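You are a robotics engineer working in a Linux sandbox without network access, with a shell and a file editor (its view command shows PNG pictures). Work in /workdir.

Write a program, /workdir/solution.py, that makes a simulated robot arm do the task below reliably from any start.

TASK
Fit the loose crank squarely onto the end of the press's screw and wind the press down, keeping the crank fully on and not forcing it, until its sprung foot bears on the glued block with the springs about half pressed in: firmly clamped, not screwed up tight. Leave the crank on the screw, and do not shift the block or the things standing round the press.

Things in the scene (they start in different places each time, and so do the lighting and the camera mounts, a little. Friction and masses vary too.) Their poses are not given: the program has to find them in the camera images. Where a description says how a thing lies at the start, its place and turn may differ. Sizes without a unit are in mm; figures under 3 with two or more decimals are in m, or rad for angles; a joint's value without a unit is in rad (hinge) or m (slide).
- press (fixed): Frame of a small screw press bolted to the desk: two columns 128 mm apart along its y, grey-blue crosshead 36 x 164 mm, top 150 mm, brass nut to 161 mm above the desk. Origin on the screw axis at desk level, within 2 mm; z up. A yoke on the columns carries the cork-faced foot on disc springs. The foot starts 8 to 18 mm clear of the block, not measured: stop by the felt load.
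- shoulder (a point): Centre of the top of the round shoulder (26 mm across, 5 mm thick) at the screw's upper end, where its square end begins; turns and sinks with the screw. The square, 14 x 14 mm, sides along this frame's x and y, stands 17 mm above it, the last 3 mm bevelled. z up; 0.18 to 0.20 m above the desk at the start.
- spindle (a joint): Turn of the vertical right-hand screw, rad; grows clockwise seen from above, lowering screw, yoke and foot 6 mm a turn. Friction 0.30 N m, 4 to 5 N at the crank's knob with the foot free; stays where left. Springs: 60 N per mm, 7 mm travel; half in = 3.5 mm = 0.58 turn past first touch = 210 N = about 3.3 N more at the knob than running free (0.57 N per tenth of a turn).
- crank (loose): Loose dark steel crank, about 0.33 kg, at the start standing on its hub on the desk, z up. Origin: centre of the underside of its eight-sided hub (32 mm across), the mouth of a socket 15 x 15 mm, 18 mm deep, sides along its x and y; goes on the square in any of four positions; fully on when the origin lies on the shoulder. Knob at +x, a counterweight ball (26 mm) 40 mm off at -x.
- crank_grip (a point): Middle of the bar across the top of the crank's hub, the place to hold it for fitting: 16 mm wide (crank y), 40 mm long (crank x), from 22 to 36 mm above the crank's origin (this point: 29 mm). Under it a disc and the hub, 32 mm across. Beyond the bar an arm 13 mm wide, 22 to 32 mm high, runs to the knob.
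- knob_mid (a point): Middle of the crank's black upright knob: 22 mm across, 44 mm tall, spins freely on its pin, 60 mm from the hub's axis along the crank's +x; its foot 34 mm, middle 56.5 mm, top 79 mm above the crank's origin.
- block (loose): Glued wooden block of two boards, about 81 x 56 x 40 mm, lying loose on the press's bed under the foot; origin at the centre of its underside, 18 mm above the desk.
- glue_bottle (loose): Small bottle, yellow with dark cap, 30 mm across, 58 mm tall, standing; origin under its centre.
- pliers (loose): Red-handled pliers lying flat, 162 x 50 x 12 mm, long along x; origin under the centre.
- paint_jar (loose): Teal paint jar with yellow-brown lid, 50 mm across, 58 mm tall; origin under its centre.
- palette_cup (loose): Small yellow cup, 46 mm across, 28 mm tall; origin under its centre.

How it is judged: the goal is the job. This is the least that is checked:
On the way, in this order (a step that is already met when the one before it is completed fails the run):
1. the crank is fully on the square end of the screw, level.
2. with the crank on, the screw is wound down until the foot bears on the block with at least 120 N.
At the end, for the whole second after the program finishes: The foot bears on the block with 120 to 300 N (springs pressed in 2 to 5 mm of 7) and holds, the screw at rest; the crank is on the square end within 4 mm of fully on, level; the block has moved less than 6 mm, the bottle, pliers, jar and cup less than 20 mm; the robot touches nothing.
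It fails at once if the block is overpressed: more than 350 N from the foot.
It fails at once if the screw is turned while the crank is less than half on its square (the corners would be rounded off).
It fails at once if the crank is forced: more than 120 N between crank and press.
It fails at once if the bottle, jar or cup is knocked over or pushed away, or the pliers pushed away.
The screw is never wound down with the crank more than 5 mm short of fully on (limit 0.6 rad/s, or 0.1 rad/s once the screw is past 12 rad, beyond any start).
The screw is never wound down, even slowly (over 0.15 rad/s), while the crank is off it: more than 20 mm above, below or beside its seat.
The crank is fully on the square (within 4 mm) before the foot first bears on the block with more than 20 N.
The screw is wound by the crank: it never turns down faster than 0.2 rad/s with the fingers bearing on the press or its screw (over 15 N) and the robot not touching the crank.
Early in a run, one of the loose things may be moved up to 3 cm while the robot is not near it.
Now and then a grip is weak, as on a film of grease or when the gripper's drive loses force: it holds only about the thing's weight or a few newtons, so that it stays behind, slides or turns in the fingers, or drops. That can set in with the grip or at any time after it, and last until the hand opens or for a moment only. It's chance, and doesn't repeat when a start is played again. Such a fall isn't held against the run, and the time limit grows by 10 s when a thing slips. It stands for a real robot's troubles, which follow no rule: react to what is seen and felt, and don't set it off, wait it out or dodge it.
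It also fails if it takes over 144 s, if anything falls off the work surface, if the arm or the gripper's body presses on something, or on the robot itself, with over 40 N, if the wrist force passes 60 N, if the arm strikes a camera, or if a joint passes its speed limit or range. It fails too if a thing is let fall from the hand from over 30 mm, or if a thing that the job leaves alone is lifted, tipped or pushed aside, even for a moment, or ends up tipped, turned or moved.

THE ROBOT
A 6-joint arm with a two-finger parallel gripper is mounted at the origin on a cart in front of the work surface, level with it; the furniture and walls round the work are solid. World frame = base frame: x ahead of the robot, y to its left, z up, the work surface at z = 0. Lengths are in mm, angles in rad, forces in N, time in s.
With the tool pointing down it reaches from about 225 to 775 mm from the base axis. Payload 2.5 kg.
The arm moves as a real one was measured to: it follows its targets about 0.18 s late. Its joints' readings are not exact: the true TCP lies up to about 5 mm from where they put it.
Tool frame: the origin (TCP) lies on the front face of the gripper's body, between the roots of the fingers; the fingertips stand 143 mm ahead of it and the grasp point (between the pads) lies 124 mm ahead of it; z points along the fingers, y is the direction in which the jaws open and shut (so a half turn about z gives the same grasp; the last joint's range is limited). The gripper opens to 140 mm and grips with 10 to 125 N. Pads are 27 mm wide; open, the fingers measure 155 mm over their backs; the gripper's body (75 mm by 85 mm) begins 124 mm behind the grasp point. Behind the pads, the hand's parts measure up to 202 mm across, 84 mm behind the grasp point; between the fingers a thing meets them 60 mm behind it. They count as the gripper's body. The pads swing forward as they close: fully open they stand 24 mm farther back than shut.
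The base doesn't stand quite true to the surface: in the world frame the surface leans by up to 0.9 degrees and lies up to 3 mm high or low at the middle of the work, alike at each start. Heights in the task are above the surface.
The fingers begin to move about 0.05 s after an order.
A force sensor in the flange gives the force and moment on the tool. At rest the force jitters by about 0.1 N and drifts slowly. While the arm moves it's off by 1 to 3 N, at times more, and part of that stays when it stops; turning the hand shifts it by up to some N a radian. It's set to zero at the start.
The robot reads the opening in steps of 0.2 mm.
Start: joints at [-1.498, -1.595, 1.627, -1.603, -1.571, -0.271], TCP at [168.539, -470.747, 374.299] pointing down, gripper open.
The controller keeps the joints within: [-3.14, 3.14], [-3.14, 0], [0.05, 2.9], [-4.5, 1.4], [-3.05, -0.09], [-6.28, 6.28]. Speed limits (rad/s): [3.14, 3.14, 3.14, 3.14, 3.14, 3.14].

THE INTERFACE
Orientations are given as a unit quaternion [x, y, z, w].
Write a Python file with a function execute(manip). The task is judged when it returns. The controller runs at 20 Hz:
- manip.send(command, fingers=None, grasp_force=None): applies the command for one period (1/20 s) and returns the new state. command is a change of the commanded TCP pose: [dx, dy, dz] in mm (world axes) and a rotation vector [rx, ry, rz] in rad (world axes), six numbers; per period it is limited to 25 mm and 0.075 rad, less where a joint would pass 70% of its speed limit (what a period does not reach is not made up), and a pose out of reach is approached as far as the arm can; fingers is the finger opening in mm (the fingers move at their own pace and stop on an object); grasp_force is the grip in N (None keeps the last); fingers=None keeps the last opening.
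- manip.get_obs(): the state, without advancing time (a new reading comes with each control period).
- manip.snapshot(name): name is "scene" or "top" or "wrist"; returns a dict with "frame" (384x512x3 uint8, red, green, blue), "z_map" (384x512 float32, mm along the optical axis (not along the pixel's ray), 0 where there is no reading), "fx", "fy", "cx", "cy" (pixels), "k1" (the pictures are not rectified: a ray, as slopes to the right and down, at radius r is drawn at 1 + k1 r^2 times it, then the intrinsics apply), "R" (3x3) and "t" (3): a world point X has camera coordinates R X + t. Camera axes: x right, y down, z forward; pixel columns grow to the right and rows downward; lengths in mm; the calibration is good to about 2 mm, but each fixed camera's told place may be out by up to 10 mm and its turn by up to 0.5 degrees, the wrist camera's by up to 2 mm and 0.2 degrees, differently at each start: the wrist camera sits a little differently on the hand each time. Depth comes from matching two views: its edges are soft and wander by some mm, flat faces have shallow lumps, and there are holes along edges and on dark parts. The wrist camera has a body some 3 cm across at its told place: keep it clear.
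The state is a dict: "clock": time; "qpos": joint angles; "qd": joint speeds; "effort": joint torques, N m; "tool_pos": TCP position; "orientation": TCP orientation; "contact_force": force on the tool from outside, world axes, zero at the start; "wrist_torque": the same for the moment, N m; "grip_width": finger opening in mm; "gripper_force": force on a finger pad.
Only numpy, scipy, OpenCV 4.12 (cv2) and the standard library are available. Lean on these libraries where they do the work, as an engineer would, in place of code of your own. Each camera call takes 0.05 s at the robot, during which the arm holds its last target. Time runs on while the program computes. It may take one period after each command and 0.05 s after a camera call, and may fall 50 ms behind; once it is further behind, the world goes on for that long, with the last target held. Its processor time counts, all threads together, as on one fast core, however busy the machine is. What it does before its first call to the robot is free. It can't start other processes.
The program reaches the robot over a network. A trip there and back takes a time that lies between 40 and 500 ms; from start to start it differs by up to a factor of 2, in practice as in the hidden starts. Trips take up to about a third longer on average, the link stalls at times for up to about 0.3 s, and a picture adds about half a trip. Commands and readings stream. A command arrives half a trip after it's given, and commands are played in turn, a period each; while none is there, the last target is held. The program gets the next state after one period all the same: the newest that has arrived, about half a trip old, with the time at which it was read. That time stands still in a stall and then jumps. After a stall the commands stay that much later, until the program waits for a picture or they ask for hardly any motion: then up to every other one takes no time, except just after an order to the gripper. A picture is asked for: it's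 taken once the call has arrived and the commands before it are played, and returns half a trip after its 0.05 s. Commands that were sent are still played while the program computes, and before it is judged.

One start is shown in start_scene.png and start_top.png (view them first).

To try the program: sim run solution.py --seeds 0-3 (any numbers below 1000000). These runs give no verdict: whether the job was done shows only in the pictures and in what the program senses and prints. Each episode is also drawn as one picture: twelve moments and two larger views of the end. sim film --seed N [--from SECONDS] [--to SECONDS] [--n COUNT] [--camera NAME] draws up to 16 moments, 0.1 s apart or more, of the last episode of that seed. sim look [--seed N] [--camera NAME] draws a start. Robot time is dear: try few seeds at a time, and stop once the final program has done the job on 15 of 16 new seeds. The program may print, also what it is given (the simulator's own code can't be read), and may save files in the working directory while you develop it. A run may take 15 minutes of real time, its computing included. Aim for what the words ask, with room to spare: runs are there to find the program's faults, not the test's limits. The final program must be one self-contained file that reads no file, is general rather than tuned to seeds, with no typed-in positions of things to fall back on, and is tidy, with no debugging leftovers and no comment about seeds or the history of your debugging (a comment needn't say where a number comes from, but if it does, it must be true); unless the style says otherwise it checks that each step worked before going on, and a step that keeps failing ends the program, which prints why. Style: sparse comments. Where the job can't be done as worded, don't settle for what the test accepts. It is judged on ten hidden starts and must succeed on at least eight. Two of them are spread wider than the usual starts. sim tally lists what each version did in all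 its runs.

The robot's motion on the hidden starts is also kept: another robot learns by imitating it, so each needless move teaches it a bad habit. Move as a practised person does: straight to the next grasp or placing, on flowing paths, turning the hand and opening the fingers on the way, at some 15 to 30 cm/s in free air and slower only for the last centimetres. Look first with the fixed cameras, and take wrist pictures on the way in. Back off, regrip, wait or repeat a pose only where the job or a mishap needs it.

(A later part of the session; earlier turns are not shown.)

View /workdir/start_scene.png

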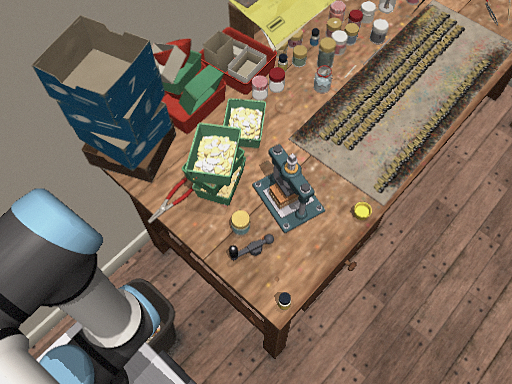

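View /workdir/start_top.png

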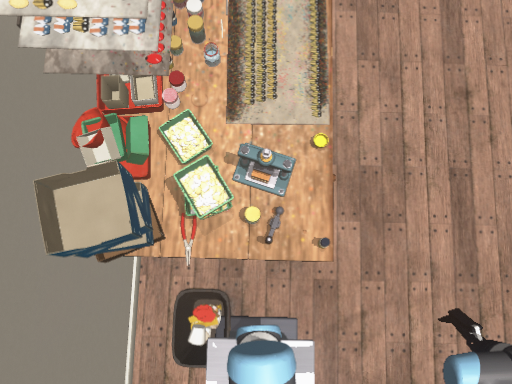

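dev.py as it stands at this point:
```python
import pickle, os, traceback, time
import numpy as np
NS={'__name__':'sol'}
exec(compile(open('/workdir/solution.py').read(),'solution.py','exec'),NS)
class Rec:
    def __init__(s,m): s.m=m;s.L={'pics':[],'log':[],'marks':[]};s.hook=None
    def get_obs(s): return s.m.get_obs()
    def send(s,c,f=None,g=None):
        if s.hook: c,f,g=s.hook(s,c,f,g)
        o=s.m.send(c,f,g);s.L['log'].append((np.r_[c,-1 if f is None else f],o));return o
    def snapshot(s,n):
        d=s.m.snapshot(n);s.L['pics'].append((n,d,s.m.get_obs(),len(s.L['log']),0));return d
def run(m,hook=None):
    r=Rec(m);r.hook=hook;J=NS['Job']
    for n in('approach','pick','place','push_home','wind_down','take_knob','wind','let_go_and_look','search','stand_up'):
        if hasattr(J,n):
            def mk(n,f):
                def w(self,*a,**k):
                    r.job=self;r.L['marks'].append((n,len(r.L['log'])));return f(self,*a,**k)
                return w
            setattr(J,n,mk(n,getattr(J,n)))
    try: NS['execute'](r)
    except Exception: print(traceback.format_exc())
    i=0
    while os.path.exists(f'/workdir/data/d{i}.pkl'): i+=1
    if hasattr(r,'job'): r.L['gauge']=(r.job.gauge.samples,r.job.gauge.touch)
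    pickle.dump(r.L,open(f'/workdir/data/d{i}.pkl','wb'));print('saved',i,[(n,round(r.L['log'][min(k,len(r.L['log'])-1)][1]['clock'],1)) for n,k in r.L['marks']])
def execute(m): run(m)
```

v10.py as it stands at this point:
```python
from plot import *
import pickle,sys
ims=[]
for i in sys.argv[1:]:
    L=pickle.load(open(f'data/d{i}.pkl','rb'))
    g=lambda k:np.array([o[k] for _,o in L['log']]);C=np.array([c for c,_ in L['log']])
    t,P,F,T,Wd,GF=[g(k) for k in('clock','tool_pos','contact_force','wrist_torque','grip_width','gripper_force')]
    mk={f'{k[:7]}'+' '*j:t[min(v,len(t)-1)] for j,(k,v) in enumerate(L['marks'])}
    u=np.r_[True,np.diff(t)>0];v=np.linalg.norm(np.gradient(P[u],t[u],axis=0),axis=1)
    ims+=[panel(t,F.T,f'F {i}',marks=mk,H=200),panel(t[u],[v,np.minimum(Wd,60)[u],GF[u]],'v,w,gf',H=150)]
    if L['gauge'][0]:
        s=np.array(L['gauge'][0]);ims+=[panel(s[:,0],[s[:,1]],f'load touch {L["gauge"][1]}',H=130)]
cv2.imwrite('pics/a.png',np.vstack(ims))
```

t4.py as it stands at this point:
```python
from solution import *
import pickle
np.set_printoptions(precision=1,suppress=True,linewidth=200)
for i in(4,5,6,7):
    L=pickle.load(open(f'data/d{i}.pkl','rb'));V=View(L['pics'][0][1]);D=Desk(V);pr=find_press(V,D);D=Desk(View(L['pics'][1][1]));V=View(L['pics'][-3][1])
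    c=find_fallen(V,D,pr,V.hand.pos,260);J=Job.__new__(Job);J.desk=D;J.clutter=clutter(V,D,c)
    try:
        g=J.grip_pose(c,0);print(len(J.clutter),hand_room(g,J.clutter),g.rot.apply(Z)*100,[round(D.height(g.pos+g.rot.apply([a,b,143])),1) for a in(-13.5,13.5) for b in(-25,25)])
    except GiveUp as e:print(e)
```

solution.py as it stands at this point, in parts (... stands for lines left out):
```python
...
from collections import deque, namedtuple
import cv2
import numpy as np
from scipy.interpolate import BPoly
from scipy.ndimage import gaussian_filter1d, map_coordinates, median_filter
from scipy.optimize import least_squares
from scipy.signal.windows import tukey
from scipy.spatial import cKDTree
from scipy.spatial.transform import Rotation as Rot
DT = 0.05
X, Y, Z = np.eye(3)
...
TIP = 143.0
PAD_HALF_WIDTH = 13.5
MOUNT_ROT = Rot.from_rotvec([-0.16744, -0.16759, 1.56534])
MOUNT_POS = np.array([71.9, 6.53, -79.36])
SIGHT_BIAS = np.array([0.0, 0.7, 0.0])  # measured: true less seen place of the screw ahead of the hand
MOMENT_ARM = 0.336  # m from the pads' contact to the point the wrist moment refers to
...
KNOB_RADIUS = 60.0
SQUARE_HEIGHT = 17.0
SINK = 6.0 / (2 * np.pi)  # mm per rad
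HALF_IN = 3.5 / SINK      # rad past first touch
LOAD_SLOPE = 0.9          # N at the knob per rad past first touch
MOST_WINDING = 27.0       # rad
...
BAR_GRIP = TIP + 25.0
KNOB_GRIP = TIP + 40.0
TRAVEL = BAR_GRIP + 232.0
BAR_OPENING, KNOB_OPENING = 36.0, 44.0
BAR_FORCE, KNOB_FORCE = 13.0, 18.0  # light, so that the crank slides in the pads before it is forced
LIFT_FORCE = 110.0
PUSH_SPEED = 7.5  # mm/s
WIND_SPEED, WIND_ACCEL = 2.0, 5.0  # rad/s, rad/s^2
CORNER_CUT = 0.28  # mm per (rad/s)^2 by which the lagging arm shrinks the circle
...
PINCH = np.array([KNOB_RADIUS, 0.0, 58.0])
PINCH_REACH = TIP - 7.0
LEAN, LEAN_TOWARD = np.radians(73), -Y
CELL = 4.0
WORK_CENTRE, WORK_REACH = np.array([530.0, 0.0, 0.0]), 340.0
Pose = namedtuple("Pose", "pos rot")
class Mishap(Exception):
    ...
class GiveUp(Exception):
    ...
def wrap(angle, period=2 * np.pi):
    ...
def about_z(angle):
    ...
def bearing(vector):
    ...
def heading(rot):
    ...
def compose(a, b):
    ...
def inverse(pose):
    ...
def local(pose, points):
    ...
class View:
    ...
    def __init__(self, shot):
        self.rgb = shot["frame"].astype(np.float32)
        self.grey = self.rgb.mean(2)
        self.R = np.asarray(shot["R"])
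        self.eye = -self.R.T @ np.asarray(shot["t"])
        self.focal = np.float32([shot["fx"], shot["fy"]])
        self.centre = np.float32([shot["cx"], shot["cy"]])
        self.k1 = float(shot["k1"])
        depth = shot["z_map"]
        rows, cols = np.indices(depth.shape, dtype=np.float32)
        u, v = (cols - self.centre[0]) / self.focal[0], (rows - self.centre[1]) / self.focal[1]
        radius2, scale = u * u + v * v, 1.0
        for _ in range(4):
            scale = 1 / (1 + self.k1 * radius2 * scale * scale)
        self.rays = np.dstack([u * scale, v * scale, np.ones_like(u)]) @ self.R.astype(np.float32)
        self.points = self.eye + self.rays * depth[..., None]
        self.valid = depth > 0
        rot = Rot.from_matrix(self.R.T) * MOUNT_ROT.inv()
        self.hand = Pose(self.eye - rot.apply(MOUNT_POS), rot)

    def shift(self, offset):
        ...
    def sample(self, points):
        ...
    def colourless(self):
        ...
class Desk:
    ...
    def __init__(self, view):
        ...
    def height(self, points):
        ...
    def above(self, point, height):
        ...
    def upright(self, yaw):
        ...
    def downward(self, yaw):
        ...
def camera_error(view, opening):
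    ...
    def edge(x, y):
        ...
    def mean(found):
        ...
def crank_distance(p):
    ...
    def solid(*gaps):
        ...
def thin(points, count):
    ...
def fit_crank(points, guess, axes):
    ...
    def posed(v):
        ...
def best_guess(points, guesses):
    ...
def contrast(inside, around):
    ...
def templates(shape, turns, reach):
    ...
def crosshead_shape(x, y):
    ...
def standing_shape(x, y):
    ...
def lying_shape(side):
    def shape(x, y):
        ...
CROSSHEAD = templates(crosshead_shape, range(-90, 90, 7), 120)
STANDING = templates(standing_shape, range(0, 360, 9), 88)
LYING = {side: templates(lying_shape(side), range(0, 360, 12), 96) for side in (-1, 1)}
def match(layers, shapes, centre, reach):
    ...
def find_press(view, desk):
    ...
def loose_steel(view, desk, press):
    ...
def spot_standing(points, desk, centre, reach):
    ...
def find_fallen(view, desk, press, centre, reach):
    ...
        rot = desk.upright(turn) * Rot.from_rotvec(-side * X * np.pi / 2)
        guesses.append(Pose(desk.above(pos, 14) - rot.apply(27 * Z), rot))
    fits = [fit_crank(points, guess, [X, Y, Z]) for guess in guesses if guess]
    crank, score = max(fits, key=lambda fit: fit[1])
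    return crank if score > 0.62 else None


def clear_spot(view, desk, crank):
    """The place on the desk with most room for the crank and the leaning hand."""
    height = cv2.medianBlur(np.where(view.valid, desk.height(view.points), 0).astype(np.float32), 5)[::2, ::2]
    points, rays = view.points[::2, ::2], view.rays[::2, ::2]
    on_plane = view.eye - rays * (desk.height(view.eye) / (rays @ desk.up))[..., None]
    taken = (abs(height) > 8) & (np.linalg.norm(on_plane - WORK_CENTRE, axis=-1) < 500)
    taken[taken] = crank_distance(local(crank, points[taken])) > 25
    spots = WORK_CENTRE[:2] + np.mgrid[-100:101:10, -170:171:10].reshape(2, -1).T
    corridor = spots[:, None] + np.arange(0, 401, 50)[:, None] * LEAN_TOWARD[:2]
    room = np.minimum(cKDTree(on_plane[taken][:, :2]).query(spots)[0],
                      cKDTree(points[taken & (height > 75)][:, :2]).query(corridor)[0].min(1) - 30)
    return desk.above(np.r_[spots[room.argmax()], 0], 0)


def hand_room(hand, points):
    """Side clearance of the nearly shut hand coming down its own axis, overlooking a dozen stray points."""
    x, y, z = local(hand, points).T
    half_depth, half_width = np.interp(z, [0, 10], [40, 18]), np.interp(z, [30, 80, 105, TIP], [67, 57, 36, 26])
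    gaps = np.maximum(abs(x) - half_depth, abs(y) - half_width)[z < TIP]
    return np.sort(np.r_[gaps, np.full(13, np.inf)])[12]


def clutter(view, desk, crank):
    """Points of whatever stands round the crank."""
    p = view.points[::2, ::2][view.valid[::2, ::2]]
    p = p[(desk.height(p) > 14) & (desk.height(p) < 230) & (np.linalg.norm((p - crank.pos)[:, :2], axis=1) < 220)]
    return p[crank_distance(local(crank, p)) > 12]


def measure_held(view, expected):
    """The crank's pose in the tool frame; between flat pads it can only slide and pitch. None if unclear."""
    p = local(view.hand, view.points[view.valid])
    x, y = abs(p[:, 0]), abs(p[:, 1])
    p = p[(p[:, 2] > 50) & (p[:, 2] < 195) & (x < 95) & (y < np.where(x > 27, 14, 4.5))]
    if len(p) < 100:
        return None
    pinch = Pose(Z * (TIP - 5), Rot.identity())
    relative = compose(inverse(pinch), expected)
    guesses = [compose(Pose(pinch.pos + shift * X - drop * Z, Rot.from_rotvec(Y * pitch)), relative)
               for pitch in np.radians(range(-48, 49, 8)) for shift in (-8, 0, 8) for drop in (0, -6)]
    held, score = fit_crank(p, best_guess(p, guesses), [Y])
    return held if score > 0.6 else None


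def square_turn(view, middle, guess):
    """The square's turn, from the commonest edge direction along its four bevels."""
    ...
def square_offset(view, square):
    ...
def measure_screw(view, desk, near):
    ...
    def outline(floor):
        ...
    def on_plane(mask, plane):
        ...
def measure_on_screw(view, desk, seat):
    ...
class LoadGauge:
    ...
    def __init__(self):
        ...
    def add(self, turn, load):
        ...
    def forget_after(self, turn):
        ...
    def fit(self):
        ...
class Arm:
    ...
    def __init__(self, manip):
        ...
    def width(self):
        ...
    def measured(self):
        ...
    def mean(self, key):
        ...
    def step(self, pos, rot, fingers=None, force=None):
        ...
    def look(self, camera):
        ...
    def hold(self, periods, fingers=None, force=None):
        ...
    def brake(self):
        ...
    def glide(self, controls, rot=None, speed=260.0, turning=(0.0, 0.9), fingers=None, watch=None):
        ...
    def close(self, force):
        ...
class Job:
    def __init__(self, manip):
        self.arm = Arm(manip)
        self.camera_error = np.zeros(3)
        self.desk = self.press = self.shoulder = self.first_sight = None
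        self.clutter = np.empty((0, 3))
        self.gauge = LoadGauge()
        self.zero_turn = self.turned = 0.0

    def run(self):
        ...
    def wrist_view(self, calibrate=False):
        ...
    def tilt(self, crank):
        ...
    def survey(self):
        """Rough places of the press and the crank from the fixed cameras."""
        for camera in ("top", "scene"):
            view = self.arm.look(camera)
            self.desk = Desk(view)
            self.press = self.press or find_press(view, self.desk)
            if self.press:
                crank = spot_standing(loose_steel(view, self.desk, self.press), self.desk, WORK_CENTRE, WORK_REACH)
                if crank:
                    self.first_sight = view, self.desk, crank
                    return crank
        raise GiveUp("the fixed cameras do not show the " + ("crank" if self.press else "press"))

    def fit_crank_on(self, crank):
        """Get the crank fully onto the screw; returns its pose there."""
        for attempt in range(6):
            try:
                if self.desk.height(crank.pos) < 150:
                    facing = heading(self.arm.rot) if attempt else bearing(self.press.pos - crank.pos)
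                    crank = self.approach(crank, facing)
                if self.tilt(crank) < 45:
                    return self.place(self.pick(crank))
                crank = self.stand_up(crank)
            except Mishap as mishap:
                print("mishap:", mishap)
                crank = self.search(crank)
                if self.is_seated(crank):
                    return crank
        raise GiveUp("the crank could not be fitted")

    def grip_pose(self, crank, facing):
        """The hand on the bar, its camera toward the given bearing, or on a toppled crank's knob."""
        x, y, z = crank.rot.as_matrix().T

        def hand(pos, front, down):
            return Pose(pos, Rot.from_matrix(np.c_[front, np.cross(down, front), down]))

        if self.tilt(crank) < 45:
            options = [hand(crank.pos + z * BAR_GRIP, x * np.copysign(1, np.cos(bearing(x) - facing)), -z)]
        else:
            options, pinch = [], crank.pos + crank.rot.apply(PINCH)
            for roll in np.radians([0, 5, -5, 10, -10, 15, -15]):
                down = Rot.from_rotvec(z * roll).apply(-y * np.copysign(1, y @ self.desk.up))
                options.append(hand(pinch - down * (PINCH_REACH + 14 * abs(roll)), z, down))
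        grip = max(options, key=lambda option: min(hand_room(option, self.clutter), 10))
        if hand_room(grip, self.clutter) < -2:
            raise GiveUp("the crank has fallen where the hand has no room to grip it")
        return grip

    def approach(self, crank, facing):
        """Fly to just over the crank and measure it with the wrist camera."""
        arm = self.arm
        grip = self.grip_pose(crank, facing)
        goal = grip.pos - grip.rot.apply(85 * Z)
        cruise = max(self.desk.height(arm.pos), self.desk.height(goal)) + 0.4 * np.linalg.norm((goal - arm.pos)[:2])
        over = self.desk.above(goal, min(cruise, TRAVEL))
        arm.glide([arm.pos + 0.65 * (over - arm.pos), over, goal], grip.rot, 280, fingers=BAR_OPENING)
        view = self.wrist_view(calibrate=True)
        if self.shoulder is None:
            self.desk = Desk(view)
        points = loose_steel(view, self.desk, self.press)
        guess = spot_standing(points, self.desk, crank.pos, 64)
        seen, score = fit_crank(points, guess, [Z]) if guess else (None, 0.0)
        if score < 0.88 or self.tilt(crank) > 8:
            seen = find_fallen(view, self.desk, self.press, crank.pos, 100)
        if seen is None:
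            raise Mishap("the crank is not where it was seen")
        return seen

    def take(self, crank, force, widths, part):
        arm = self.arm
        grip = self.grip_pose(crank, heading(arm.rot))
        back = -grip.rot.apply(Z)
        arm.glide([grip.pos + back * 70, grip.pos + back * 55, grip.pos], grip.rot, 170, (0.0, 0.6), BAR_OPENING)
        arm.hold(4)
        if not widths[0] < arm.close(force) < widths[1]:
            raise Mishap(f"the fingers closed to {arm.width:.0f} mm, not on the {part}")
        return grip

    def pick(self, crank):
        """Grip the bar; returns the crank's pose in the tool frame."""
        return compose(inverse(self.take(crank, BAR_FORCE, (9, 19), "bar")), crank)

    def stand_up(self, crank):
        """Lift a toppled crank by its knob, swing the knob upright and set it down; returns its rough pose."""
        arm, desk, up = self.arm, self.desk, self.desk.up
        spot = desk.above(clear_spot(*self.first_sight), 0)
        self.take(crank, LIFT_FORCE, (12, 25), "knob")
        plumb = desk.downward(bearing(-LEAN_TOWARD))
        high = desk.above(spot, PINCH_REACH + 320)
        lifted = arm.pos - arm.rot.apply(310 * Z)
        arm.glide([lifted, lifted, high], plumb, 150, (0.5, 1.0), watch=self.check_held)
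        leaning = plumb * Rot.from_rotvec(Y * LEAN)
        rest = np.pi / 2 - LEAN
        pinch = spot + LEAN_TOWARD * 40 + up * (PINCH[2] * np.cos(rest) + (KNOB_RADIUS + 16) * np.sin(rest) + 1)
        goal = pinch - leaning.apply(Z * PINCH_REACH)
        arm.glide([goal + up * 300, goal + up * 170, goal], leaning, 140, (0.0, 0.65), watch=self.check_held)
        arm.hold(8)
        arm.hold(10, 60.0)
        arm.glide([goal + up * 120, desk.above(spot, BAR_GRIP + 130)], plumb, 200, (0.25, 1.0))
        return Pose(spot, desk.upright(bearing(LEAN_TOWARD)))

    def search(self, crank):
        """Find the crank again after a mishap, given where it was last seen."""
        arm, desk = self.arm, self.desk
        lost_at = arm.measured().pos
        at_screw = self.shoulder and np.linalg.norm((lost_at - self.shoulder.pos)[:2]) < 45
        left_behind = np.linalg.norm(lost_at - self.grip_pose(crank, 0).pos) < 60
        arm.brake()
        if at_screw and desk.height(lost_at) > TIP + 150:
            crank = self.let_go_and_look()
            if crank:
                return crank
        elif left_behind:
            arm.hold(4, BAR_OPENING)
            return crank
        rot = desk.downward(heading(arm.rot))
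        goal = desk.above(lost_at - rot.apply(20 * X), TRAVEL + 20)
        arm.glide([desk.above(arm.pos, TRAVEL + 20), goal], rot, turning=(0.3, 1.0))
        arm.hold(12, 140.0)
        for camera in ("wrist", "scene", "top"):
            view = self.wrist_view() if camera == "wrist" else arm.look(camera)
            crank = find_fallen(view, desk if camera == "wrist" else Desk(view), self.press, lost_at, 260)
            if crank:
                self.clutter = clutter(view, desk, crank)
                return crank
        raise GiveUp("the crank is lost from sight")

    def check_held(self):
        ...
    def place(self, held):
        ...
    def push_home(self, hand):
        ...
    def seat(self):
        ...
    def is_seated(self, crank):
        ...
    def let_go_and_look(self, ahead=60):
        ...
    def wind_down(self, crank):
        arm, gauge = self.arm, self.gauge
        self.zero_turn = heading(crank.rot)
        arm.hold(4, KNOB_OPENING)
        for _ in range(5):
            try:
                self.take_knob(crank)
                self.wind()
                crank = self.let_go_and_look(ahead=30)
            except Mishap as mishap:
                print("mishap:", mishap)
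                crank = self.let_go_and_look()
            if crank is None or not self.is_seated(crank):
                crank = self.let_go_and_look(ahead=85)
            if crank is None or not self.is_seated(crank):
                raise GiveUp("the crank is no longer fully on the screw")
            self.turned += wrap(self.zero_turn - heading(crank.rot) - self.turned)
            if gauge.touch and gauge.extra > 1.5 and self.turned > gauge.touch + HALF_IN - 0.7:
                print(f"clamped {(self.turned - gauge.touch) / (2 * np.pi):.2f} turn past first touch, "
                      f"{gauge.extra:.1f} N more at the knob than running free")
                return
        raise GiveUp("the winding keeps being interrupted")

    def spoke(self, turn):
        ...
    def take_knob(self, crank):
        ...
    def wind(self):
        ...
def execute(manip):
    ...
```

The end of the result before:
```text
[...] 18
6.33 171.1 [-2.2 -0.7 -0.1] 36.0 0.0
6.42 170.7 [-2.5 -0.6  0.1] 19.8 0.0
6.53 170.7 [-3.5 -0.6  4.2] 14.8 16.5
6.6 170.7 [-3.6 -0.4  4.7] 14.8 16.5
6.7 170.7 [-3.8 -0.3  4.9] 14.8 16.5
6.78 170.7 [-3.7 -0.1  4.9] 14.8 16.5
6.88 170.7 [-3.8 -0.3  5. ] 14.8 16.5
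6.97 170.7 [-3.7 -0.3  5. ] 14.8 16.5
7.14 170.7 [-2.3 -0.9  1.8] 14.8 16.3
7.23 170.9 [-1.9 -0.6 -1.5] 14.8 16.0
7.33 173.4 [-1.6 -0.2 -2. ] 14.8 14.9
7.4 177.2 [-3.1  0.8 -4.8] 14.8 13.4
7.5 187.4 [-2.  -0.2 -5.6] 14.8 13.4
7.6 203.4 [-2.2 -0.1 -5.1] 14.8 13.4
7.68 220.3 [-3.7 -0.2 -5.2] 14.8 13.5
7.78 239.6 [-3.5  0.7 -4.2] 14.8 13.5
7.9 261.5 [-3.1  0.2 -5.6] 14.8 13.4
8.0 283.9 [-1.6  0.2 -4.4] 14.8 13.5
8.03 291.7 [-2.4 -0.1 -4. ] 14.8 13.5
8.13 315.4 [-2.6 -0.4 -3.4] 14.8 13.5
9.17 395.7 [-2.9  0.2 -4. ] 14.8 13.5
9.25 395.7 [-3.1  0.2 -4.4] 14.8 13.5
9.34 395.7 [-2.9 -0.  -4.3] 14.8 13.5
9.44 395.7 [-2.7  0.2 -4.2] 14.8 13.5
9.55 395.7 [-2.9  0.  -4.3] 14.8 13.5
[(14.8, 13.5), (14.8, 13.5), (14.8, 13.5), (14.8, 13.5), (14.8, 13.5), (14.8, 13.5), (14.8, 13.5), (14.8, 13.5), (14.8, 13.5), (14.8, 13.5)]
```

```bash
cd /workdir; sim run solution.py --seeds 300-307 | grep -v -e drawn -e printed
```

```text
seed 300: ran (28.42 s, 0.18 s of it while the program computed)
  peaks (forces smoothed over 0.04 s; joint_speed as a share of its limit): {'wrist_N': 11.8, 'joint_speed': 0.25}
    clamped 0.57 turn past first touch, 3.1 N more at the knob than running free
seed 301: ran (25.08 s, 0.17 s of it while the program computed)
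  peaks (forces smoothed over 0.04 s; joint_speed as a share of its limit): {'wrist_N': 9.35, 'joint_speed': 0.26}
    clamped 0.58 turn past first touch, 3.1 N more at the knob than running free
seed 302: ran (28.96 s, 0.23 s of it while the program computed)
  peaks (forces smoothed over 0.04 s; joint_speed as a share of its limit): {'wrist_N': 16.34, 'joint_speed': 0.32}
    clamped 0.57 turn past first touch, 3.2 N more at the knob than running free
seed 303: stopped at 5.40 s: the force at the wrist passed 60 N (5.4 s, 0.23 s of it while the program computed)
  peaks (forces smoothed over 0.04 s; joint_speed as a share of its limit): {'wrist_N': 69.1, 'joint_speed': 0.25}
seed 304: ran (35.7 s, 0.72 s of it while the program computed)
  peaks (forces smoothed over 0.04 s; joint_speed as a share of its limit): {'wrist_N': 12.06, 'joint_speed': 0.28}
    mishap: the crank is not where it was seen
    clamped 0.56 turn past first touch, 3.0 N more at the knob than running free
seed 305: ran (30.62 s, 0.16 s of it while the program computed)
  peaks (forces smoothed over 0.04 s; joint_speed as a share of its limit): {'wrist_N': 8.97, 'joint_speed': 0.36}
    clamped 0.57 turn past first touch, 2.9 N more at the knob than running free
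seed 306: ran (29.07 s, 0.2 s of it while the program computed)
  peaks (forces smoothed over 0.04 s; joint_speed as a share of its limit): {'wrist_N': 10.64, 'joint_speed': 0.29}
    clamped 0.57 turn past first touch, 3.0 N more at the knob than running free
seed 307: ran (30.76 s, 0.23 s of it while the program computed)
  peaks (forces smoothed over 0.04 s; joint_speed as a share of its limit): {'wrist_N': 9.2, 'joint_speed': 0.32}
    clamped 0.58 turn past first touch, 3.0 N more at the knob than running free
8 run
```

```bash
cd /workdir; sim film --seed 303 --from 0 --to 5.4 --n 12 --camera top; sim film --seed 303 --from 3.2 --to 5.4 --n 8 --camera wrist;  sim film --seed 304 --from 0 --to 11 --n 12 --camera top; sim film --seed 304 --from 3 --to 11 --n 8 --camera wrist
```

```text
picture: /workdir/pics/part_4_303.png
picture: /workdir/pics/part_5_303.png
picture: /workdir/pics/part_6_304.png
picture: /workdir/pics/part_7_304.png
```

View /workdir/pics/part_4_303.png

View /workdir/pics/part_5_303.png

View /workdir/pics/part_6_304.png

View /workdir/pics/part_7_304.png

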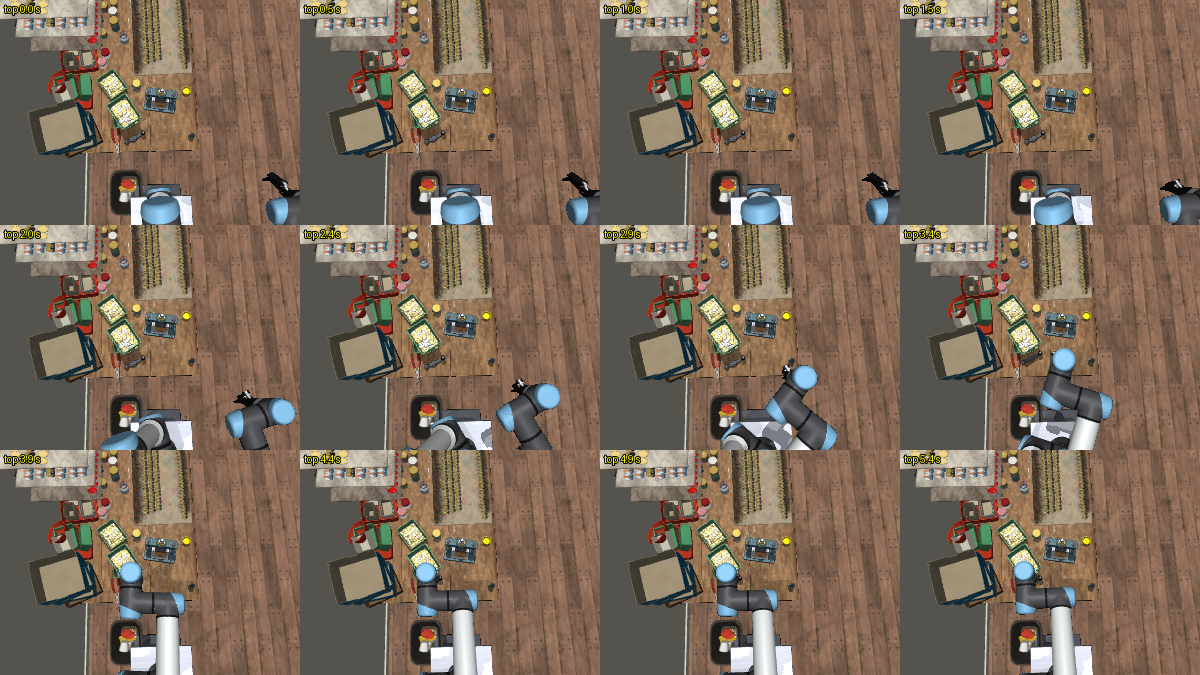

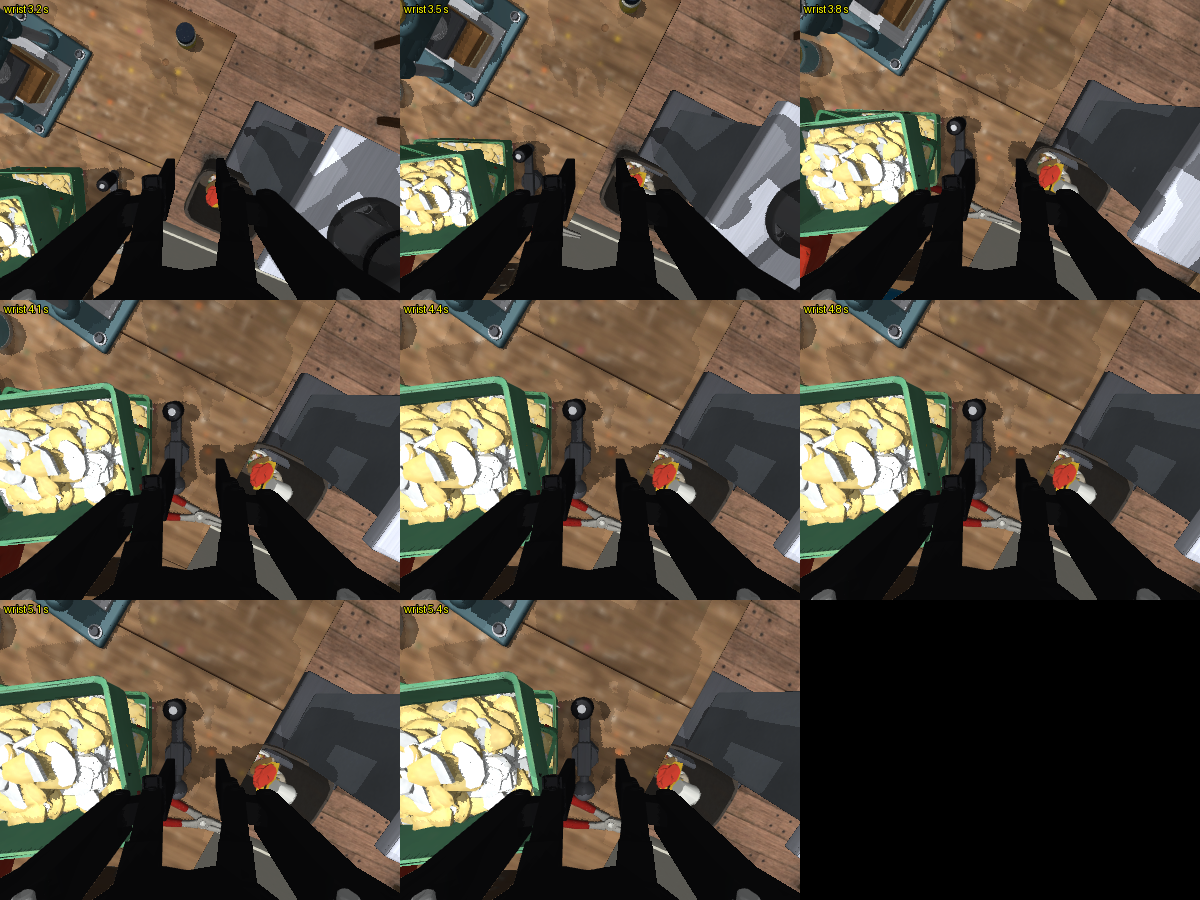

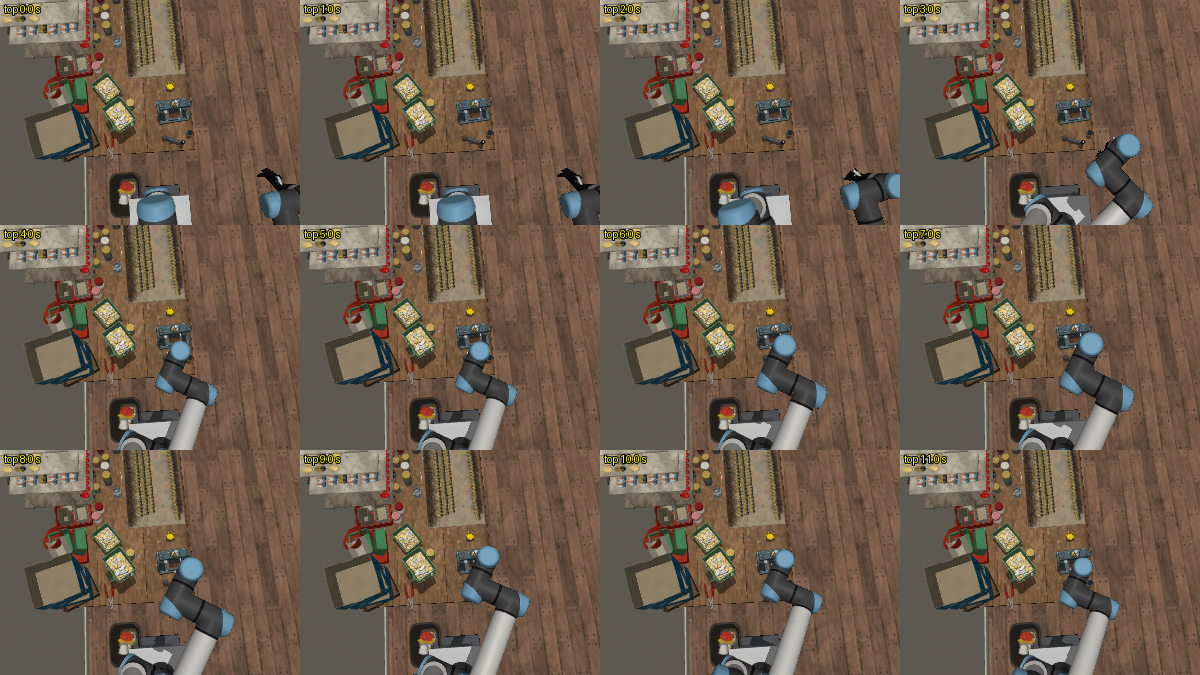

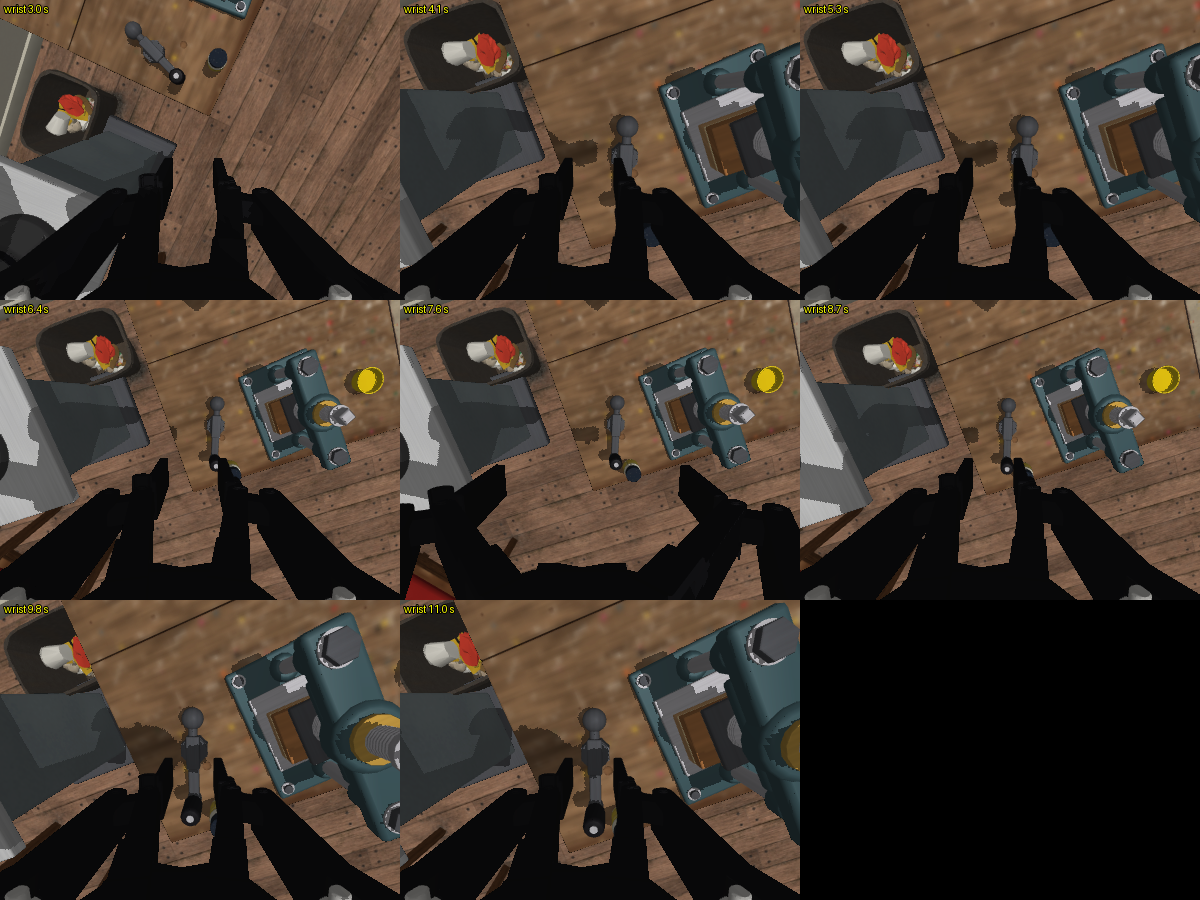

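```bash
cd /workdir; cp solution.py old1.py; python3 - <<'E'
s=open('solution.py').read()
def rep(a,b,n=1):
    global s
    assert s.count(a)==n,(a,s.count(a))
    s=s.replace(a,b)
def between(a,b,new):
    global s
    i=s.index(a);j=s.index(b,i);s=s[:i]+new+s[j:]
between("def clear_spot(","def hand_room(",'''class DeskPlan:
    """Where the desk is bare, from a fixed camera's picture; the crank counts as absent."""

    def __init__(self, view, desk, crank):
        height = cv2.medianBlur(np.where(view.valid, desk.height(view.points), 0).astype(np.float32), 5)[::2, ::2]
        points, rays = view.points[::2, ::2], view.rays[::2, ::2]
        on_plane = view.eye - rays * (desk.height(view.eye) / (rays @ desk.up))[..., None]
        taken = (abs(height) > 8) & (np.linalg.norm(on_plane - WORK_CENTRE, axis=-1) < 500)
        taken[taken] = crank_distance(local(crank, points[taken])) > 25
        self.taken = cKDTree(on_plane[taken][:, :2])
        self.tall = cKDTree(points[taken & (height > 75)][:, :2])

    def room(self, points):
        return self.taken.query(points[..., :2])[0]

    def clear_spot(self):
        """The place with most room for the crank and the leaning hand."""
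        spots = WORK_CENTRE[:2] + np.mgrid[-100:101:10, -170:171:10].reshape(2, -1).T
        corridor = spots[:, None] + np.arange(0, 401, 50)[:, None] * LEAN_TOWARD[:2]
        return np.r_[spots[np.minimum(self.room(spots), self.tall.query(corridor)[0].min(1) - 30).argmax()], 0]


''')
between("def clutter(","def measure_held(",'''def clutter(view, desk, crank):
    """Points of whatever stands round the crank, from a wrist picture."""
    depth, kernel = np.where(view.valid, view.depth, np.float32(1e4)), np.ones((5, 5))
    smooth = view.valid & (cv2.dilate(view.depth, kernel) - cv2.erode(depth, kernel) < 25)
    p = view.points[::2, ::2][smooth[::2, ::2]]
    p = p[(desk.height(p) > 14) & (np.linalg.norm((p - crank.pos)[:, :2], axis=1) < 220)]
    own = (local(view.hand, p)[:, 2] < TIP + 8) & (abs(local(view.hand, p)[:, 0]) < 45)
    return p[~own & (crank_distance(local(crank, p)) > 12)]


def towed(crank, desk, swerve, distance):
    """Where a standing crank ends up when its knob is drawn straight along at an angle to its heading."""
    course = heading(crank.rot) + swerve
    knob = crank.pos + crank.rot.apply(KNOB_RADIUS * X) + desk.upright(course).apply(distance * X)
    rot = desk.upright(course - 2 * np.arctan(np.tan(swerve / 2) * np.exp(-distance / KNOB_RADIUS)))
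    return Pose(knob - rot.apply(KNOB_RADIUS * X), rot)


''')
rep('''        depth = shot["z_map"]
''','''        self.depth = depth = shot["z_map"]
''')
rep("self.shoulder = self.first_sight = None","self.shoulder = self.plan = None")
rep("self.first_sight = view, self.desk, crank","self.plan = DeskPlan(view, self.desk, crank)")
rep("desk.above(clear_spot(*self.first_sight), 0)","desk.above(self.plan.clear_spot(), 0)")
rep('''                if self.desk.height(crank.pos) < 150:
                    facing = heading(self.arm.rot) if attempt else bearing(self.press.pos - crank.pos)
                    crank = self.approach(crank, facing)
                if self.tilt(crank) < 45:
                    return self.place(self.pick(crank))
                crank = self.stand_up(crank)
''','''                on_desk = self.desk.height(crank.pos) < 150
                if on_desk:
                    facing = heading(self.arm.rot) if attempt else bearing(self.press.pos - crank.pos)
                    crank = self.approach(crank, facing)
                if self.tilt(crank) > 45:
                    crank = self.stand_up(crank)
                elif on_desk and self.grip_room(crank) < 4:
                    crank = self.tow_clear(crank)
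                else:
                    return self.place(self.pick(crank))
''')
rep('''        grip = max(options, key=lambda option: min(hand_room(option, self.clutter), 10))
        if hand_room(grip, self.clutter) < -2:
            raise GiveUp("the crank has fallen where the hand has no room to grip it")
        return grip
''','''        return self.roomiest(options)

    def roomiest(self, grips):
        """The first grip with ample room, else the one with most."""
        return max(grips, key=lambda grip: min(hand_room(grip, self.clutter), 10))

    def grip_room(self, crank):
        return hand_room(self.grip_pose(crank, 0), self.clutter)
''')
rep("goal = grip.pos - grip.rot.apply(85 * Z)","goal = grip.pos - grip.rot.apply(30 * X + 160 * Z)")
rep('''            raise Mishap("the crank is not where it was seen")
''','''            raise Mishap("the crank is not where it was seen")
        self.clutter = np.r_[self.clutter, clutter(view, self.desk, seen)]
''')
between("    def take(self","    def stand_up(",'''    def take(self, grip, force, widths, part):
        arm, back = self.arm, -grip.rot.apply(Z)
        if hand_room(grip, self.clutter) < -2:
            raise GiveUp(f"the hand has no room to grip the crank's {part}")
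        above = max((arm.pos - grip.pos) @ back, 70)
        big_turn = (grip.rot * arm.rot.inv()).magnitude() > 0.2
        if big_turn:
            arm.glide([grip.pos + back * above], grip.rot, fingers=BAR_OPENING)
        arm.glide([grip.pos + back * 0.9 * above, grip.pos + back * 0.75 * above, grip.pos], grip.rot, 210,
                  (0.0, 0.6), BAR_OPENING)
        arm.hold(4)
        if not widths[0] < arm.close(force) < widths[1]:
            raise Mishap(f"the fingers closed to {arm.width:.0f} mm, not on the {part}")

    def pick(self, crank):
        """Grip the bar; returns the crank's pose in the tool frame."""
        grip = self.grip_pose(crank, heading(self.arm.rot))
        self.take(grip, BAR_FORCE, (9, 19), "bar")
        return compose(inverse(grip), crank)

    def tow_clear(self, crank):
        """Draw a hemmed-in crank by its knob to where the hand can reach the bar; returns its rough pose."""
        arm, desk = self.arm, self.desk
        knob, parts = KNOB_RADIUS * X + KNOB_GRIP * Z, np.outer([-40, 0, KNOB_RADIUS], X)

        def merit(route):
            way = [towed(crank, desk, route[0], route[1] * share) for share in (0.4, 0.7, 1.0)]
            bare = [self.plan.room(pose.pos + pose.rot.apply(parts)).min() for pose in way]
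            return min(self.grip_room(way[-1]), 25) + min(min(bare), 20) + min(bare[-1], 30) - 0.08 * route[1]

        route = max(((swerve, distance) for swerve in np.radians(range(-80, 81, 20)) for distance in (60, 90, 120)),
                    key=merit)
        end = towed(crank, desk, *route)
        start = crank.pos + crank.rot.apply(knob)
        yaws = heading(arm.rot) + np.radians([0, 30, -30, 60, -60, 90])
        self.take(self.roomiest([Pose(start, desk.downward(yaw)) for yaw in yaws]), KNOB_FORCE, (18, 25), "knob")
        arm.glide([end.pos + end.rot.apply(knob)], speed=120, watch=self.check_held)
        arm.hold(3)
        arm.hold(4, BAR_OPENING)
        arm.glide([arm.pos + desk.up * 60])
        return end

''')
rep('self.take(crank, LIFT_FORCE, (12, 25), "knob")','self.take(self.grip_pose(crank, 0), LIFT_FORCE, (12, 25), "knob")')
rep('''            crank = self.let_go_and_look()
            if crank:
                return crank
''','''            crank = self.let_go_and_look()
            if crank:
                self.clutter = self.clutter[:0]
                return crank
''')
rep('''                self.clutter = clutter(view, desk, crank)
''','''                if camera == "wrist":
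                    self.clutter = clutter(view, desk, crank)
''')
open('solution.py','w').write(s)
E
cat > t8.py <<'E'
from solution import *
import pickle,sys
np.set_printoptions(precision=1,suppress=True,linewidth=200)
for i in map(int,sys.argv[1:]):
    L=pickle.load(open(f'data/d{i}.pkl','rb'));V=View(L['pics'][0][1]);D=Desk(V);pr=find_press(V,D);c0=spot_standing(loose_steel(V,D,pr),D,WORK_CENTRE,WORK_REACH)
    h=D.height(V.points[V.valid]);P=V.points[V.valid];b=h[(abs(P[:,0]-540)<70)&(abs(P[:,1]-210)<70)]
    V=View(L['pics'][1][1]);V.shift(-V.hand.rot.apply(camera_error(V,36)));D=Desk(V);pts=loose_steel(V,D,pr);c,s=fit_crank(pts,spot_standing(pts,D,c0.pos,64),[Z])
    J=Job.__new__(Job);J.desk=D;J.clutter=clutter(V,D,c);print(i,c.pos,round(s,2),len(J.clutter),round(J.grip_room(c),1),'basket',np.percentile(b,99.5).round())
E
python3 t8.py 0 1 2 3 4 5 6 7 11 12 13 14 15 16 17
```

```text
0 [520.5 -57.8  -1.1] 0.96 6741 18.1 basket 160.0
1 [ 468.1 -151.5   -1.9] 0.98 499 36.2 basket 161.0
2 [485.9  78.1  -0.8] 0.98 6846 -2.8 basket 164.0
3 [519.8 -60.4  -4.2] 0.97 6286 32.9 basket 158.0
4 [490.3 -37.7  -1.6] 0.97 4533 55.7 basket 162.0
5 [472.9 -29.4  -0.3] 0.97 2486 63.7 basket 160.0
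6 [449.6 108.9  -0.6] 0.98 5026 3.7 basket 158.0
7 [507.  -16.8  -0. ] 0.96 3603 10.0 basket 158.0
11 [ 582.8 -169.8   -2.3] 0.96 4928 51.8 basket 163.0
12 [540.8 -63.8  -2.2] 0.96 5001 67.6 basket 160.0
13 [ 463.5 -155.9   -2.4] 0.97 434 49.1 basket 160.0
14 [ 539.1 -161.3   -3.4] 0.98 2758 86.7 basket 159.0
15 [487.1  24.8  -0.7] 0.94 3883 54.7 basket 160.0
16 [447.  -44.4  -0.2] 0.97 795 80.6 basket 164.0
17 [506.9 -34.9  -3.6] 0.97 6339 48.9 basket 162.0
```

```bash
cd /workdir; python3 - <<'E'
s=open('solution.py').read()
i=s.index("    half_depth, half_width = np.interp");j=s.index("    return np.sort(np.r_[gaps")
s=s[:i]+'''    fingers = np.maximum(abs(x) - 17, abs(y) - np.interp(z, [30, 80, 105, TIP], [67, 57, 36, 26]))
    body = np.maximum.reduce([abs(x) - 38, abs(y) - 43, z - 5])
    gaps = np.minimum(fingers, body)[z < TIP]
'''+s[j:]
open('solution.py','w').write(s)
E
cat >> t8.py <<'E'
    g=J.grip_pose(c,0);o=sorted(J.clutter,key=lambda p:hand_room(g,np.tile(p,(13,1))))[12];print('   ',local(g,o))
E
python3 t8.py 0 2 6 7; sim run dev.py --seeds 303,304 | grep -v drawn
```

```text
0 [520.5 -57.8  -1.1] 0.96 6741 18.9 basket 160.0
    [ 35.9 -82.5  18.2]
2 [485.9  78.1  -0.8] 0.98 6846 3.5 basket 164.0
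    [ 41.5 -40.5  -4.4]
6 [449.6 108.9  -0.6] 0.98 5026 14.6 basket 158.0
    [ 51.5 -57.6  -3.9]
7 [507.  -16.8  -0. ] 0.96 3603 10.5 basket 158.0
    [ 27.5  40.9 109.2]
seed 303: ran (35.71 s, 0.46 s of it while the program computed)
  peaks (forces smoothed over 0.04 s; joint_speed as a share of its limit): {'wrist_N': 10.39, 'joint_speed': 0.47}
  printed:
    clamped 0.56 turn past first touch, 2.9 N more at the knob than running free
    saved 21 [('approach', 0.7), ('approach', 10.9), ('pick', 12.5), ('place', 14.7), ('push_home', 17.4), ('wind_down', 22.2), ('take_knob', 22.4), ('wind', 24.1), ('let_go_and_look', 32.2)]
seed 304: ran (30.88 s, 0.34 s of it while the program computed)
  peaks (forces smoothed over 0.04 s; joint_speed as a share of its limit): {'wrist_N': 12.13, 'joint_speed': 0.3}
  printed:
    clamped 0.57 turn past first touch, 3.0 N more at the knob than running free
    saved 20 [('approach', 0.8), ('pick', 4.5), ('place', 6.9), ('push_home', 9.4), ('wind_down', 15.1), ('take_knob', 15.3), ('wind', 17.1), ('let_go_and_look', 26.8)]
2 run
```

```bash
cd /workdir; python3 t8.py 20 21; sim film --seed 303 --from 4 --to 15 --n 12 --camera wrist; python3 v10.py 20 21
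```

View /workdir/pics/part_8_303.png

View /workdir/pics/a.png

```text
20 [ 474.3 -101.6   -4. ] 0.94 4964 39.4 basket 164.0
    [ 52.7 106.4  21.7]
21 [484.6 153.8  -0.2] 0.97 7794 -16.5 basket 157.0
    [  0.1 -49.7  33.9]
picture: /workdir/pics/part_8_303.png
```

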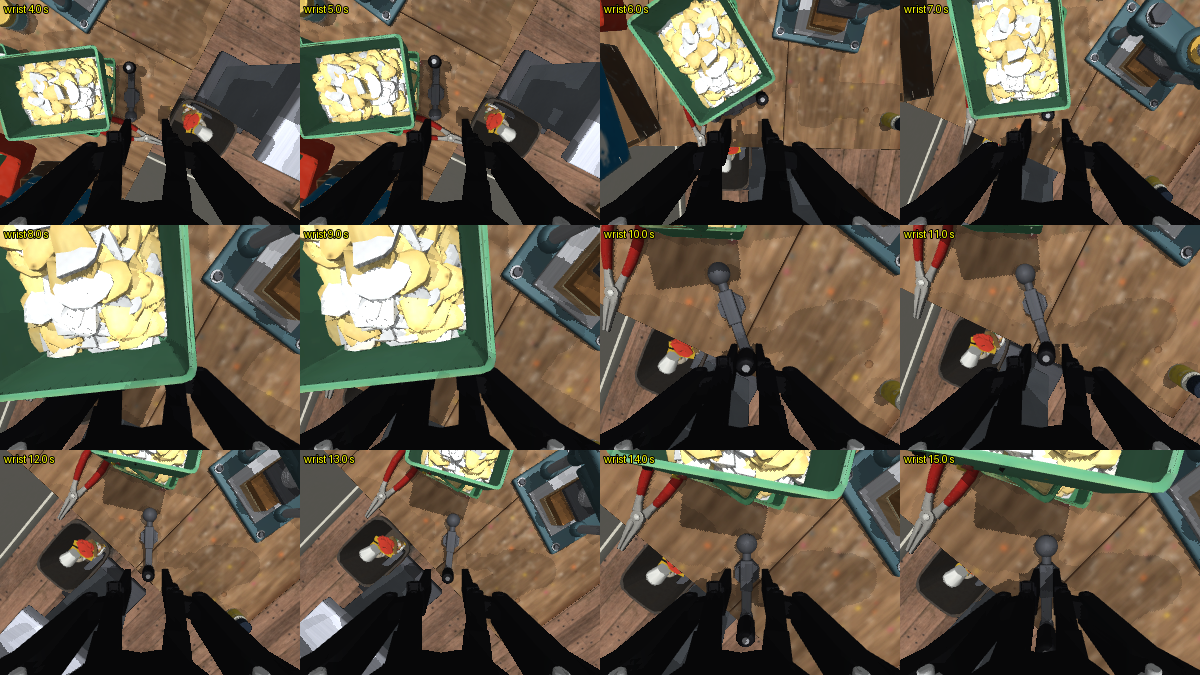

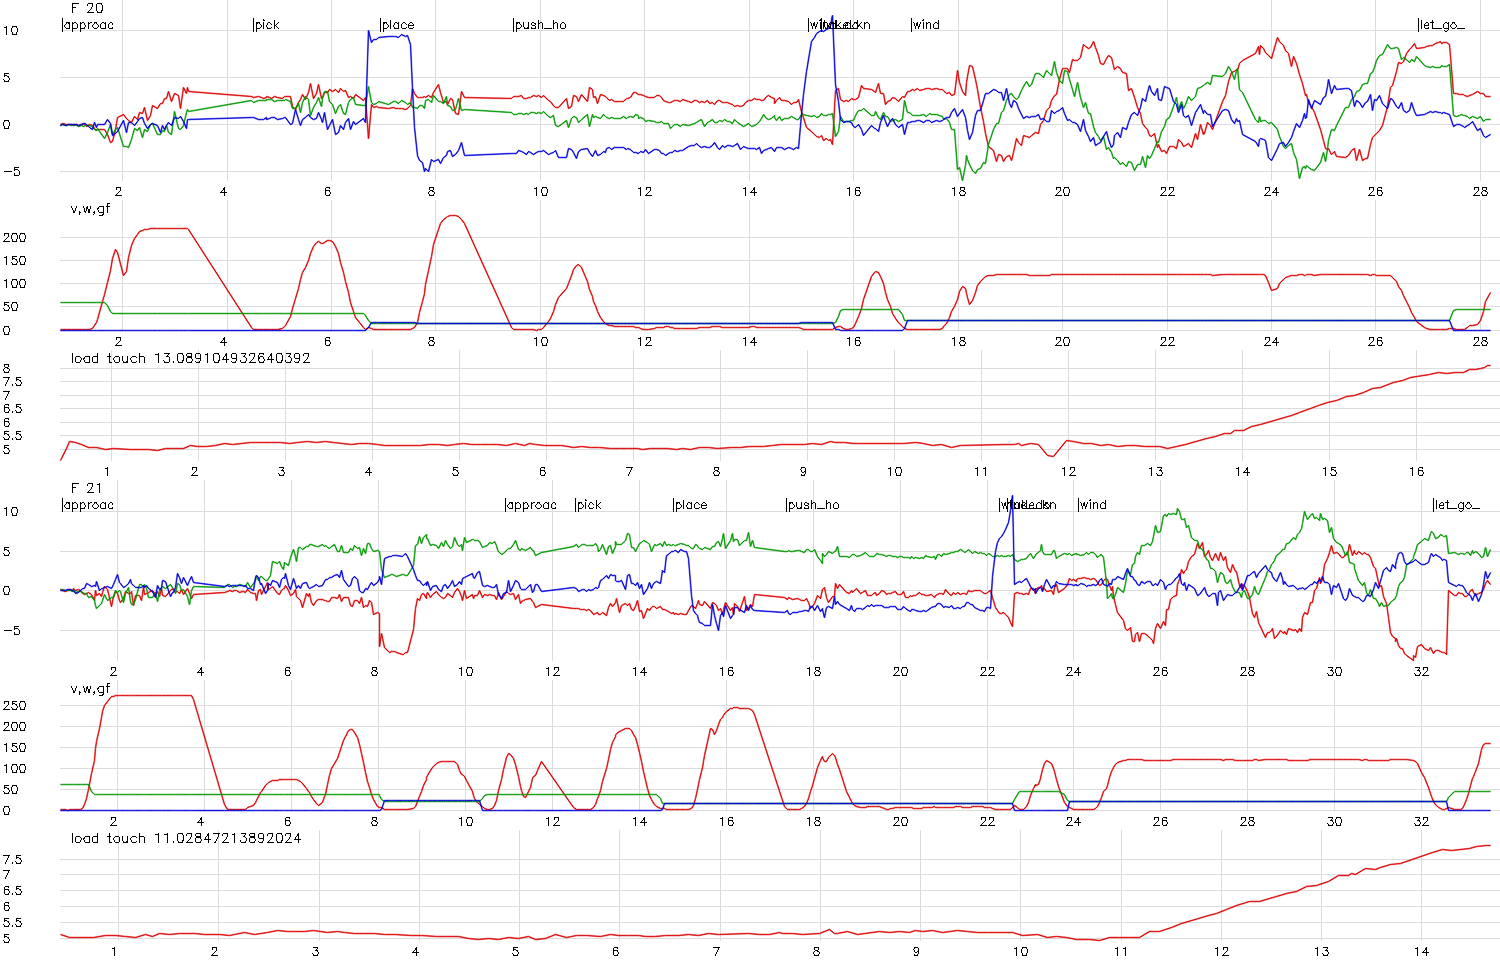

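```bash
cd /workdir; python3 - <<'E'
s=open('solution.py').read()
a='''    gaps = np.minimum(fingers, body)[z < TIP]
'''
b='''    camera = np.maximum(np.hypot(x - MOUNT_POS[0], y - MOUNT_POS[1]), z - MOUNT_POS[2]) - 18
    gaps = np.minimum.reduce([fingers, body, camera])[z < TIP]
'''
assert a in s;s=s.replace(a,b).replace("self.grip_room(crank) < 4","self.grip_room(crank) < 3")
a='''        big_turn = (grip.rot * arm.rot.inv()).magnitude() > 0.2
        if big_turn:
'''
assert a in s;s=s.replace(a,'''        if (grip.rot * arm.rot.inv()).magnitude() > 0.3:  # finish a large turn before going down among things
''')
open('solution.py','w').write(s)
E
python3 t8.py 0 2 20 | head; sim run solution.py --seeds 400-407 | grep -v -e drawn -e printed
```

```text
0 [520.5 -57.8  -1.1] 0.96 6741 18.9 basket 160.0
    [ 35.9 -82.5  18.2]
2 [485.9  78.1  -0.8] 0.98 6846 3.5 basket 164.0
    [ 41.5 -40.5  -4.4]
20 [ 474.3 -101.6   -4. ] 0.94 4964 39.4 basket 164.0
    [ 52.7 106.4  21.7]
seed 400: ran (28.62 s, 0.23 s of it while the program computed)
  peaks (forces smoothed over 0.04 s; joint_speed as a share of its limit): {'wrist_N': 8.93, 'joint_speed': 0.38}
    clamped 0.57 turn past first touch, 3.1 N more at the knob than running free
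seed 401: ran (27.48 s, 0.24 s of it while the program computed)
  peaks (forces smoothed over 0.04 s; joint_speed as a share of its limit): {'wrist_N': 9.61, 'joint_speed': 0.21}
    clamped 0.57 turn past first touch, 3.0 N more at the knob than running free
seed 402: ran (28.36 s, 0.25 s of it while the program computed)
  peaks (forces smoothed over 0.04 s; joint_speed as a share of its limit): {'wrist_N': 14.12, 'joint_speed': 0.41}
    clamped 0.57 turn past first touch, 3.0 N more at the knob than running free
seed 403: ran (29.87 s, 0.24 s of it while the program computed)
  peaks (forces smoothed over 0.04 s; joint_speed as a share of its limit): {'wrist_N': 14.59, 'joint_speed': 0.31}
    clamped 0.57 turn past first touch, 3.2 N more at the knob than running free
seed 404: ran (35.98 s, 0.32 s of it while the program computed)
  peaks (forces smoothed over 0.04 s; joint_speed as a share of its limit): {'wrist_N': 13.59, 'joint_speed': 0.47}
    clamped 0.57 turn past first touch, 3.1 N more at the knob than running free
seed 405: stopped at 6.26 s: the force at the wrist passed 60 N (6.26 s, 0.24 s of it while the program computed)
  peaks (forces smoothed over 0.04 s; joint_speed as a share of its limit): {'wrist_N': 61.01, 'joint_speed': 0.31}
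seed 406: stopped at 6.51 s: the force at the wrist passed 60 N (6.51 s, 0.26 s of it while the program computed)
  peaks (forces smoothed over 0.04 s; joint_speed as a share of its limit): {'wrist_N': 64.64, 'joint_speed': 0.21}
seed 407: ran (28.02 s, 0.26 s of it while the program computed)
  peaks (forces smoothed over 0.04 s; joint_speed as a share of its limit): {'wrist_N': 12.95, 'joint_speed': 0.3}
    clamped 0.57 turn past first touch, 2.9 N more at the knob than running free
8 run
```

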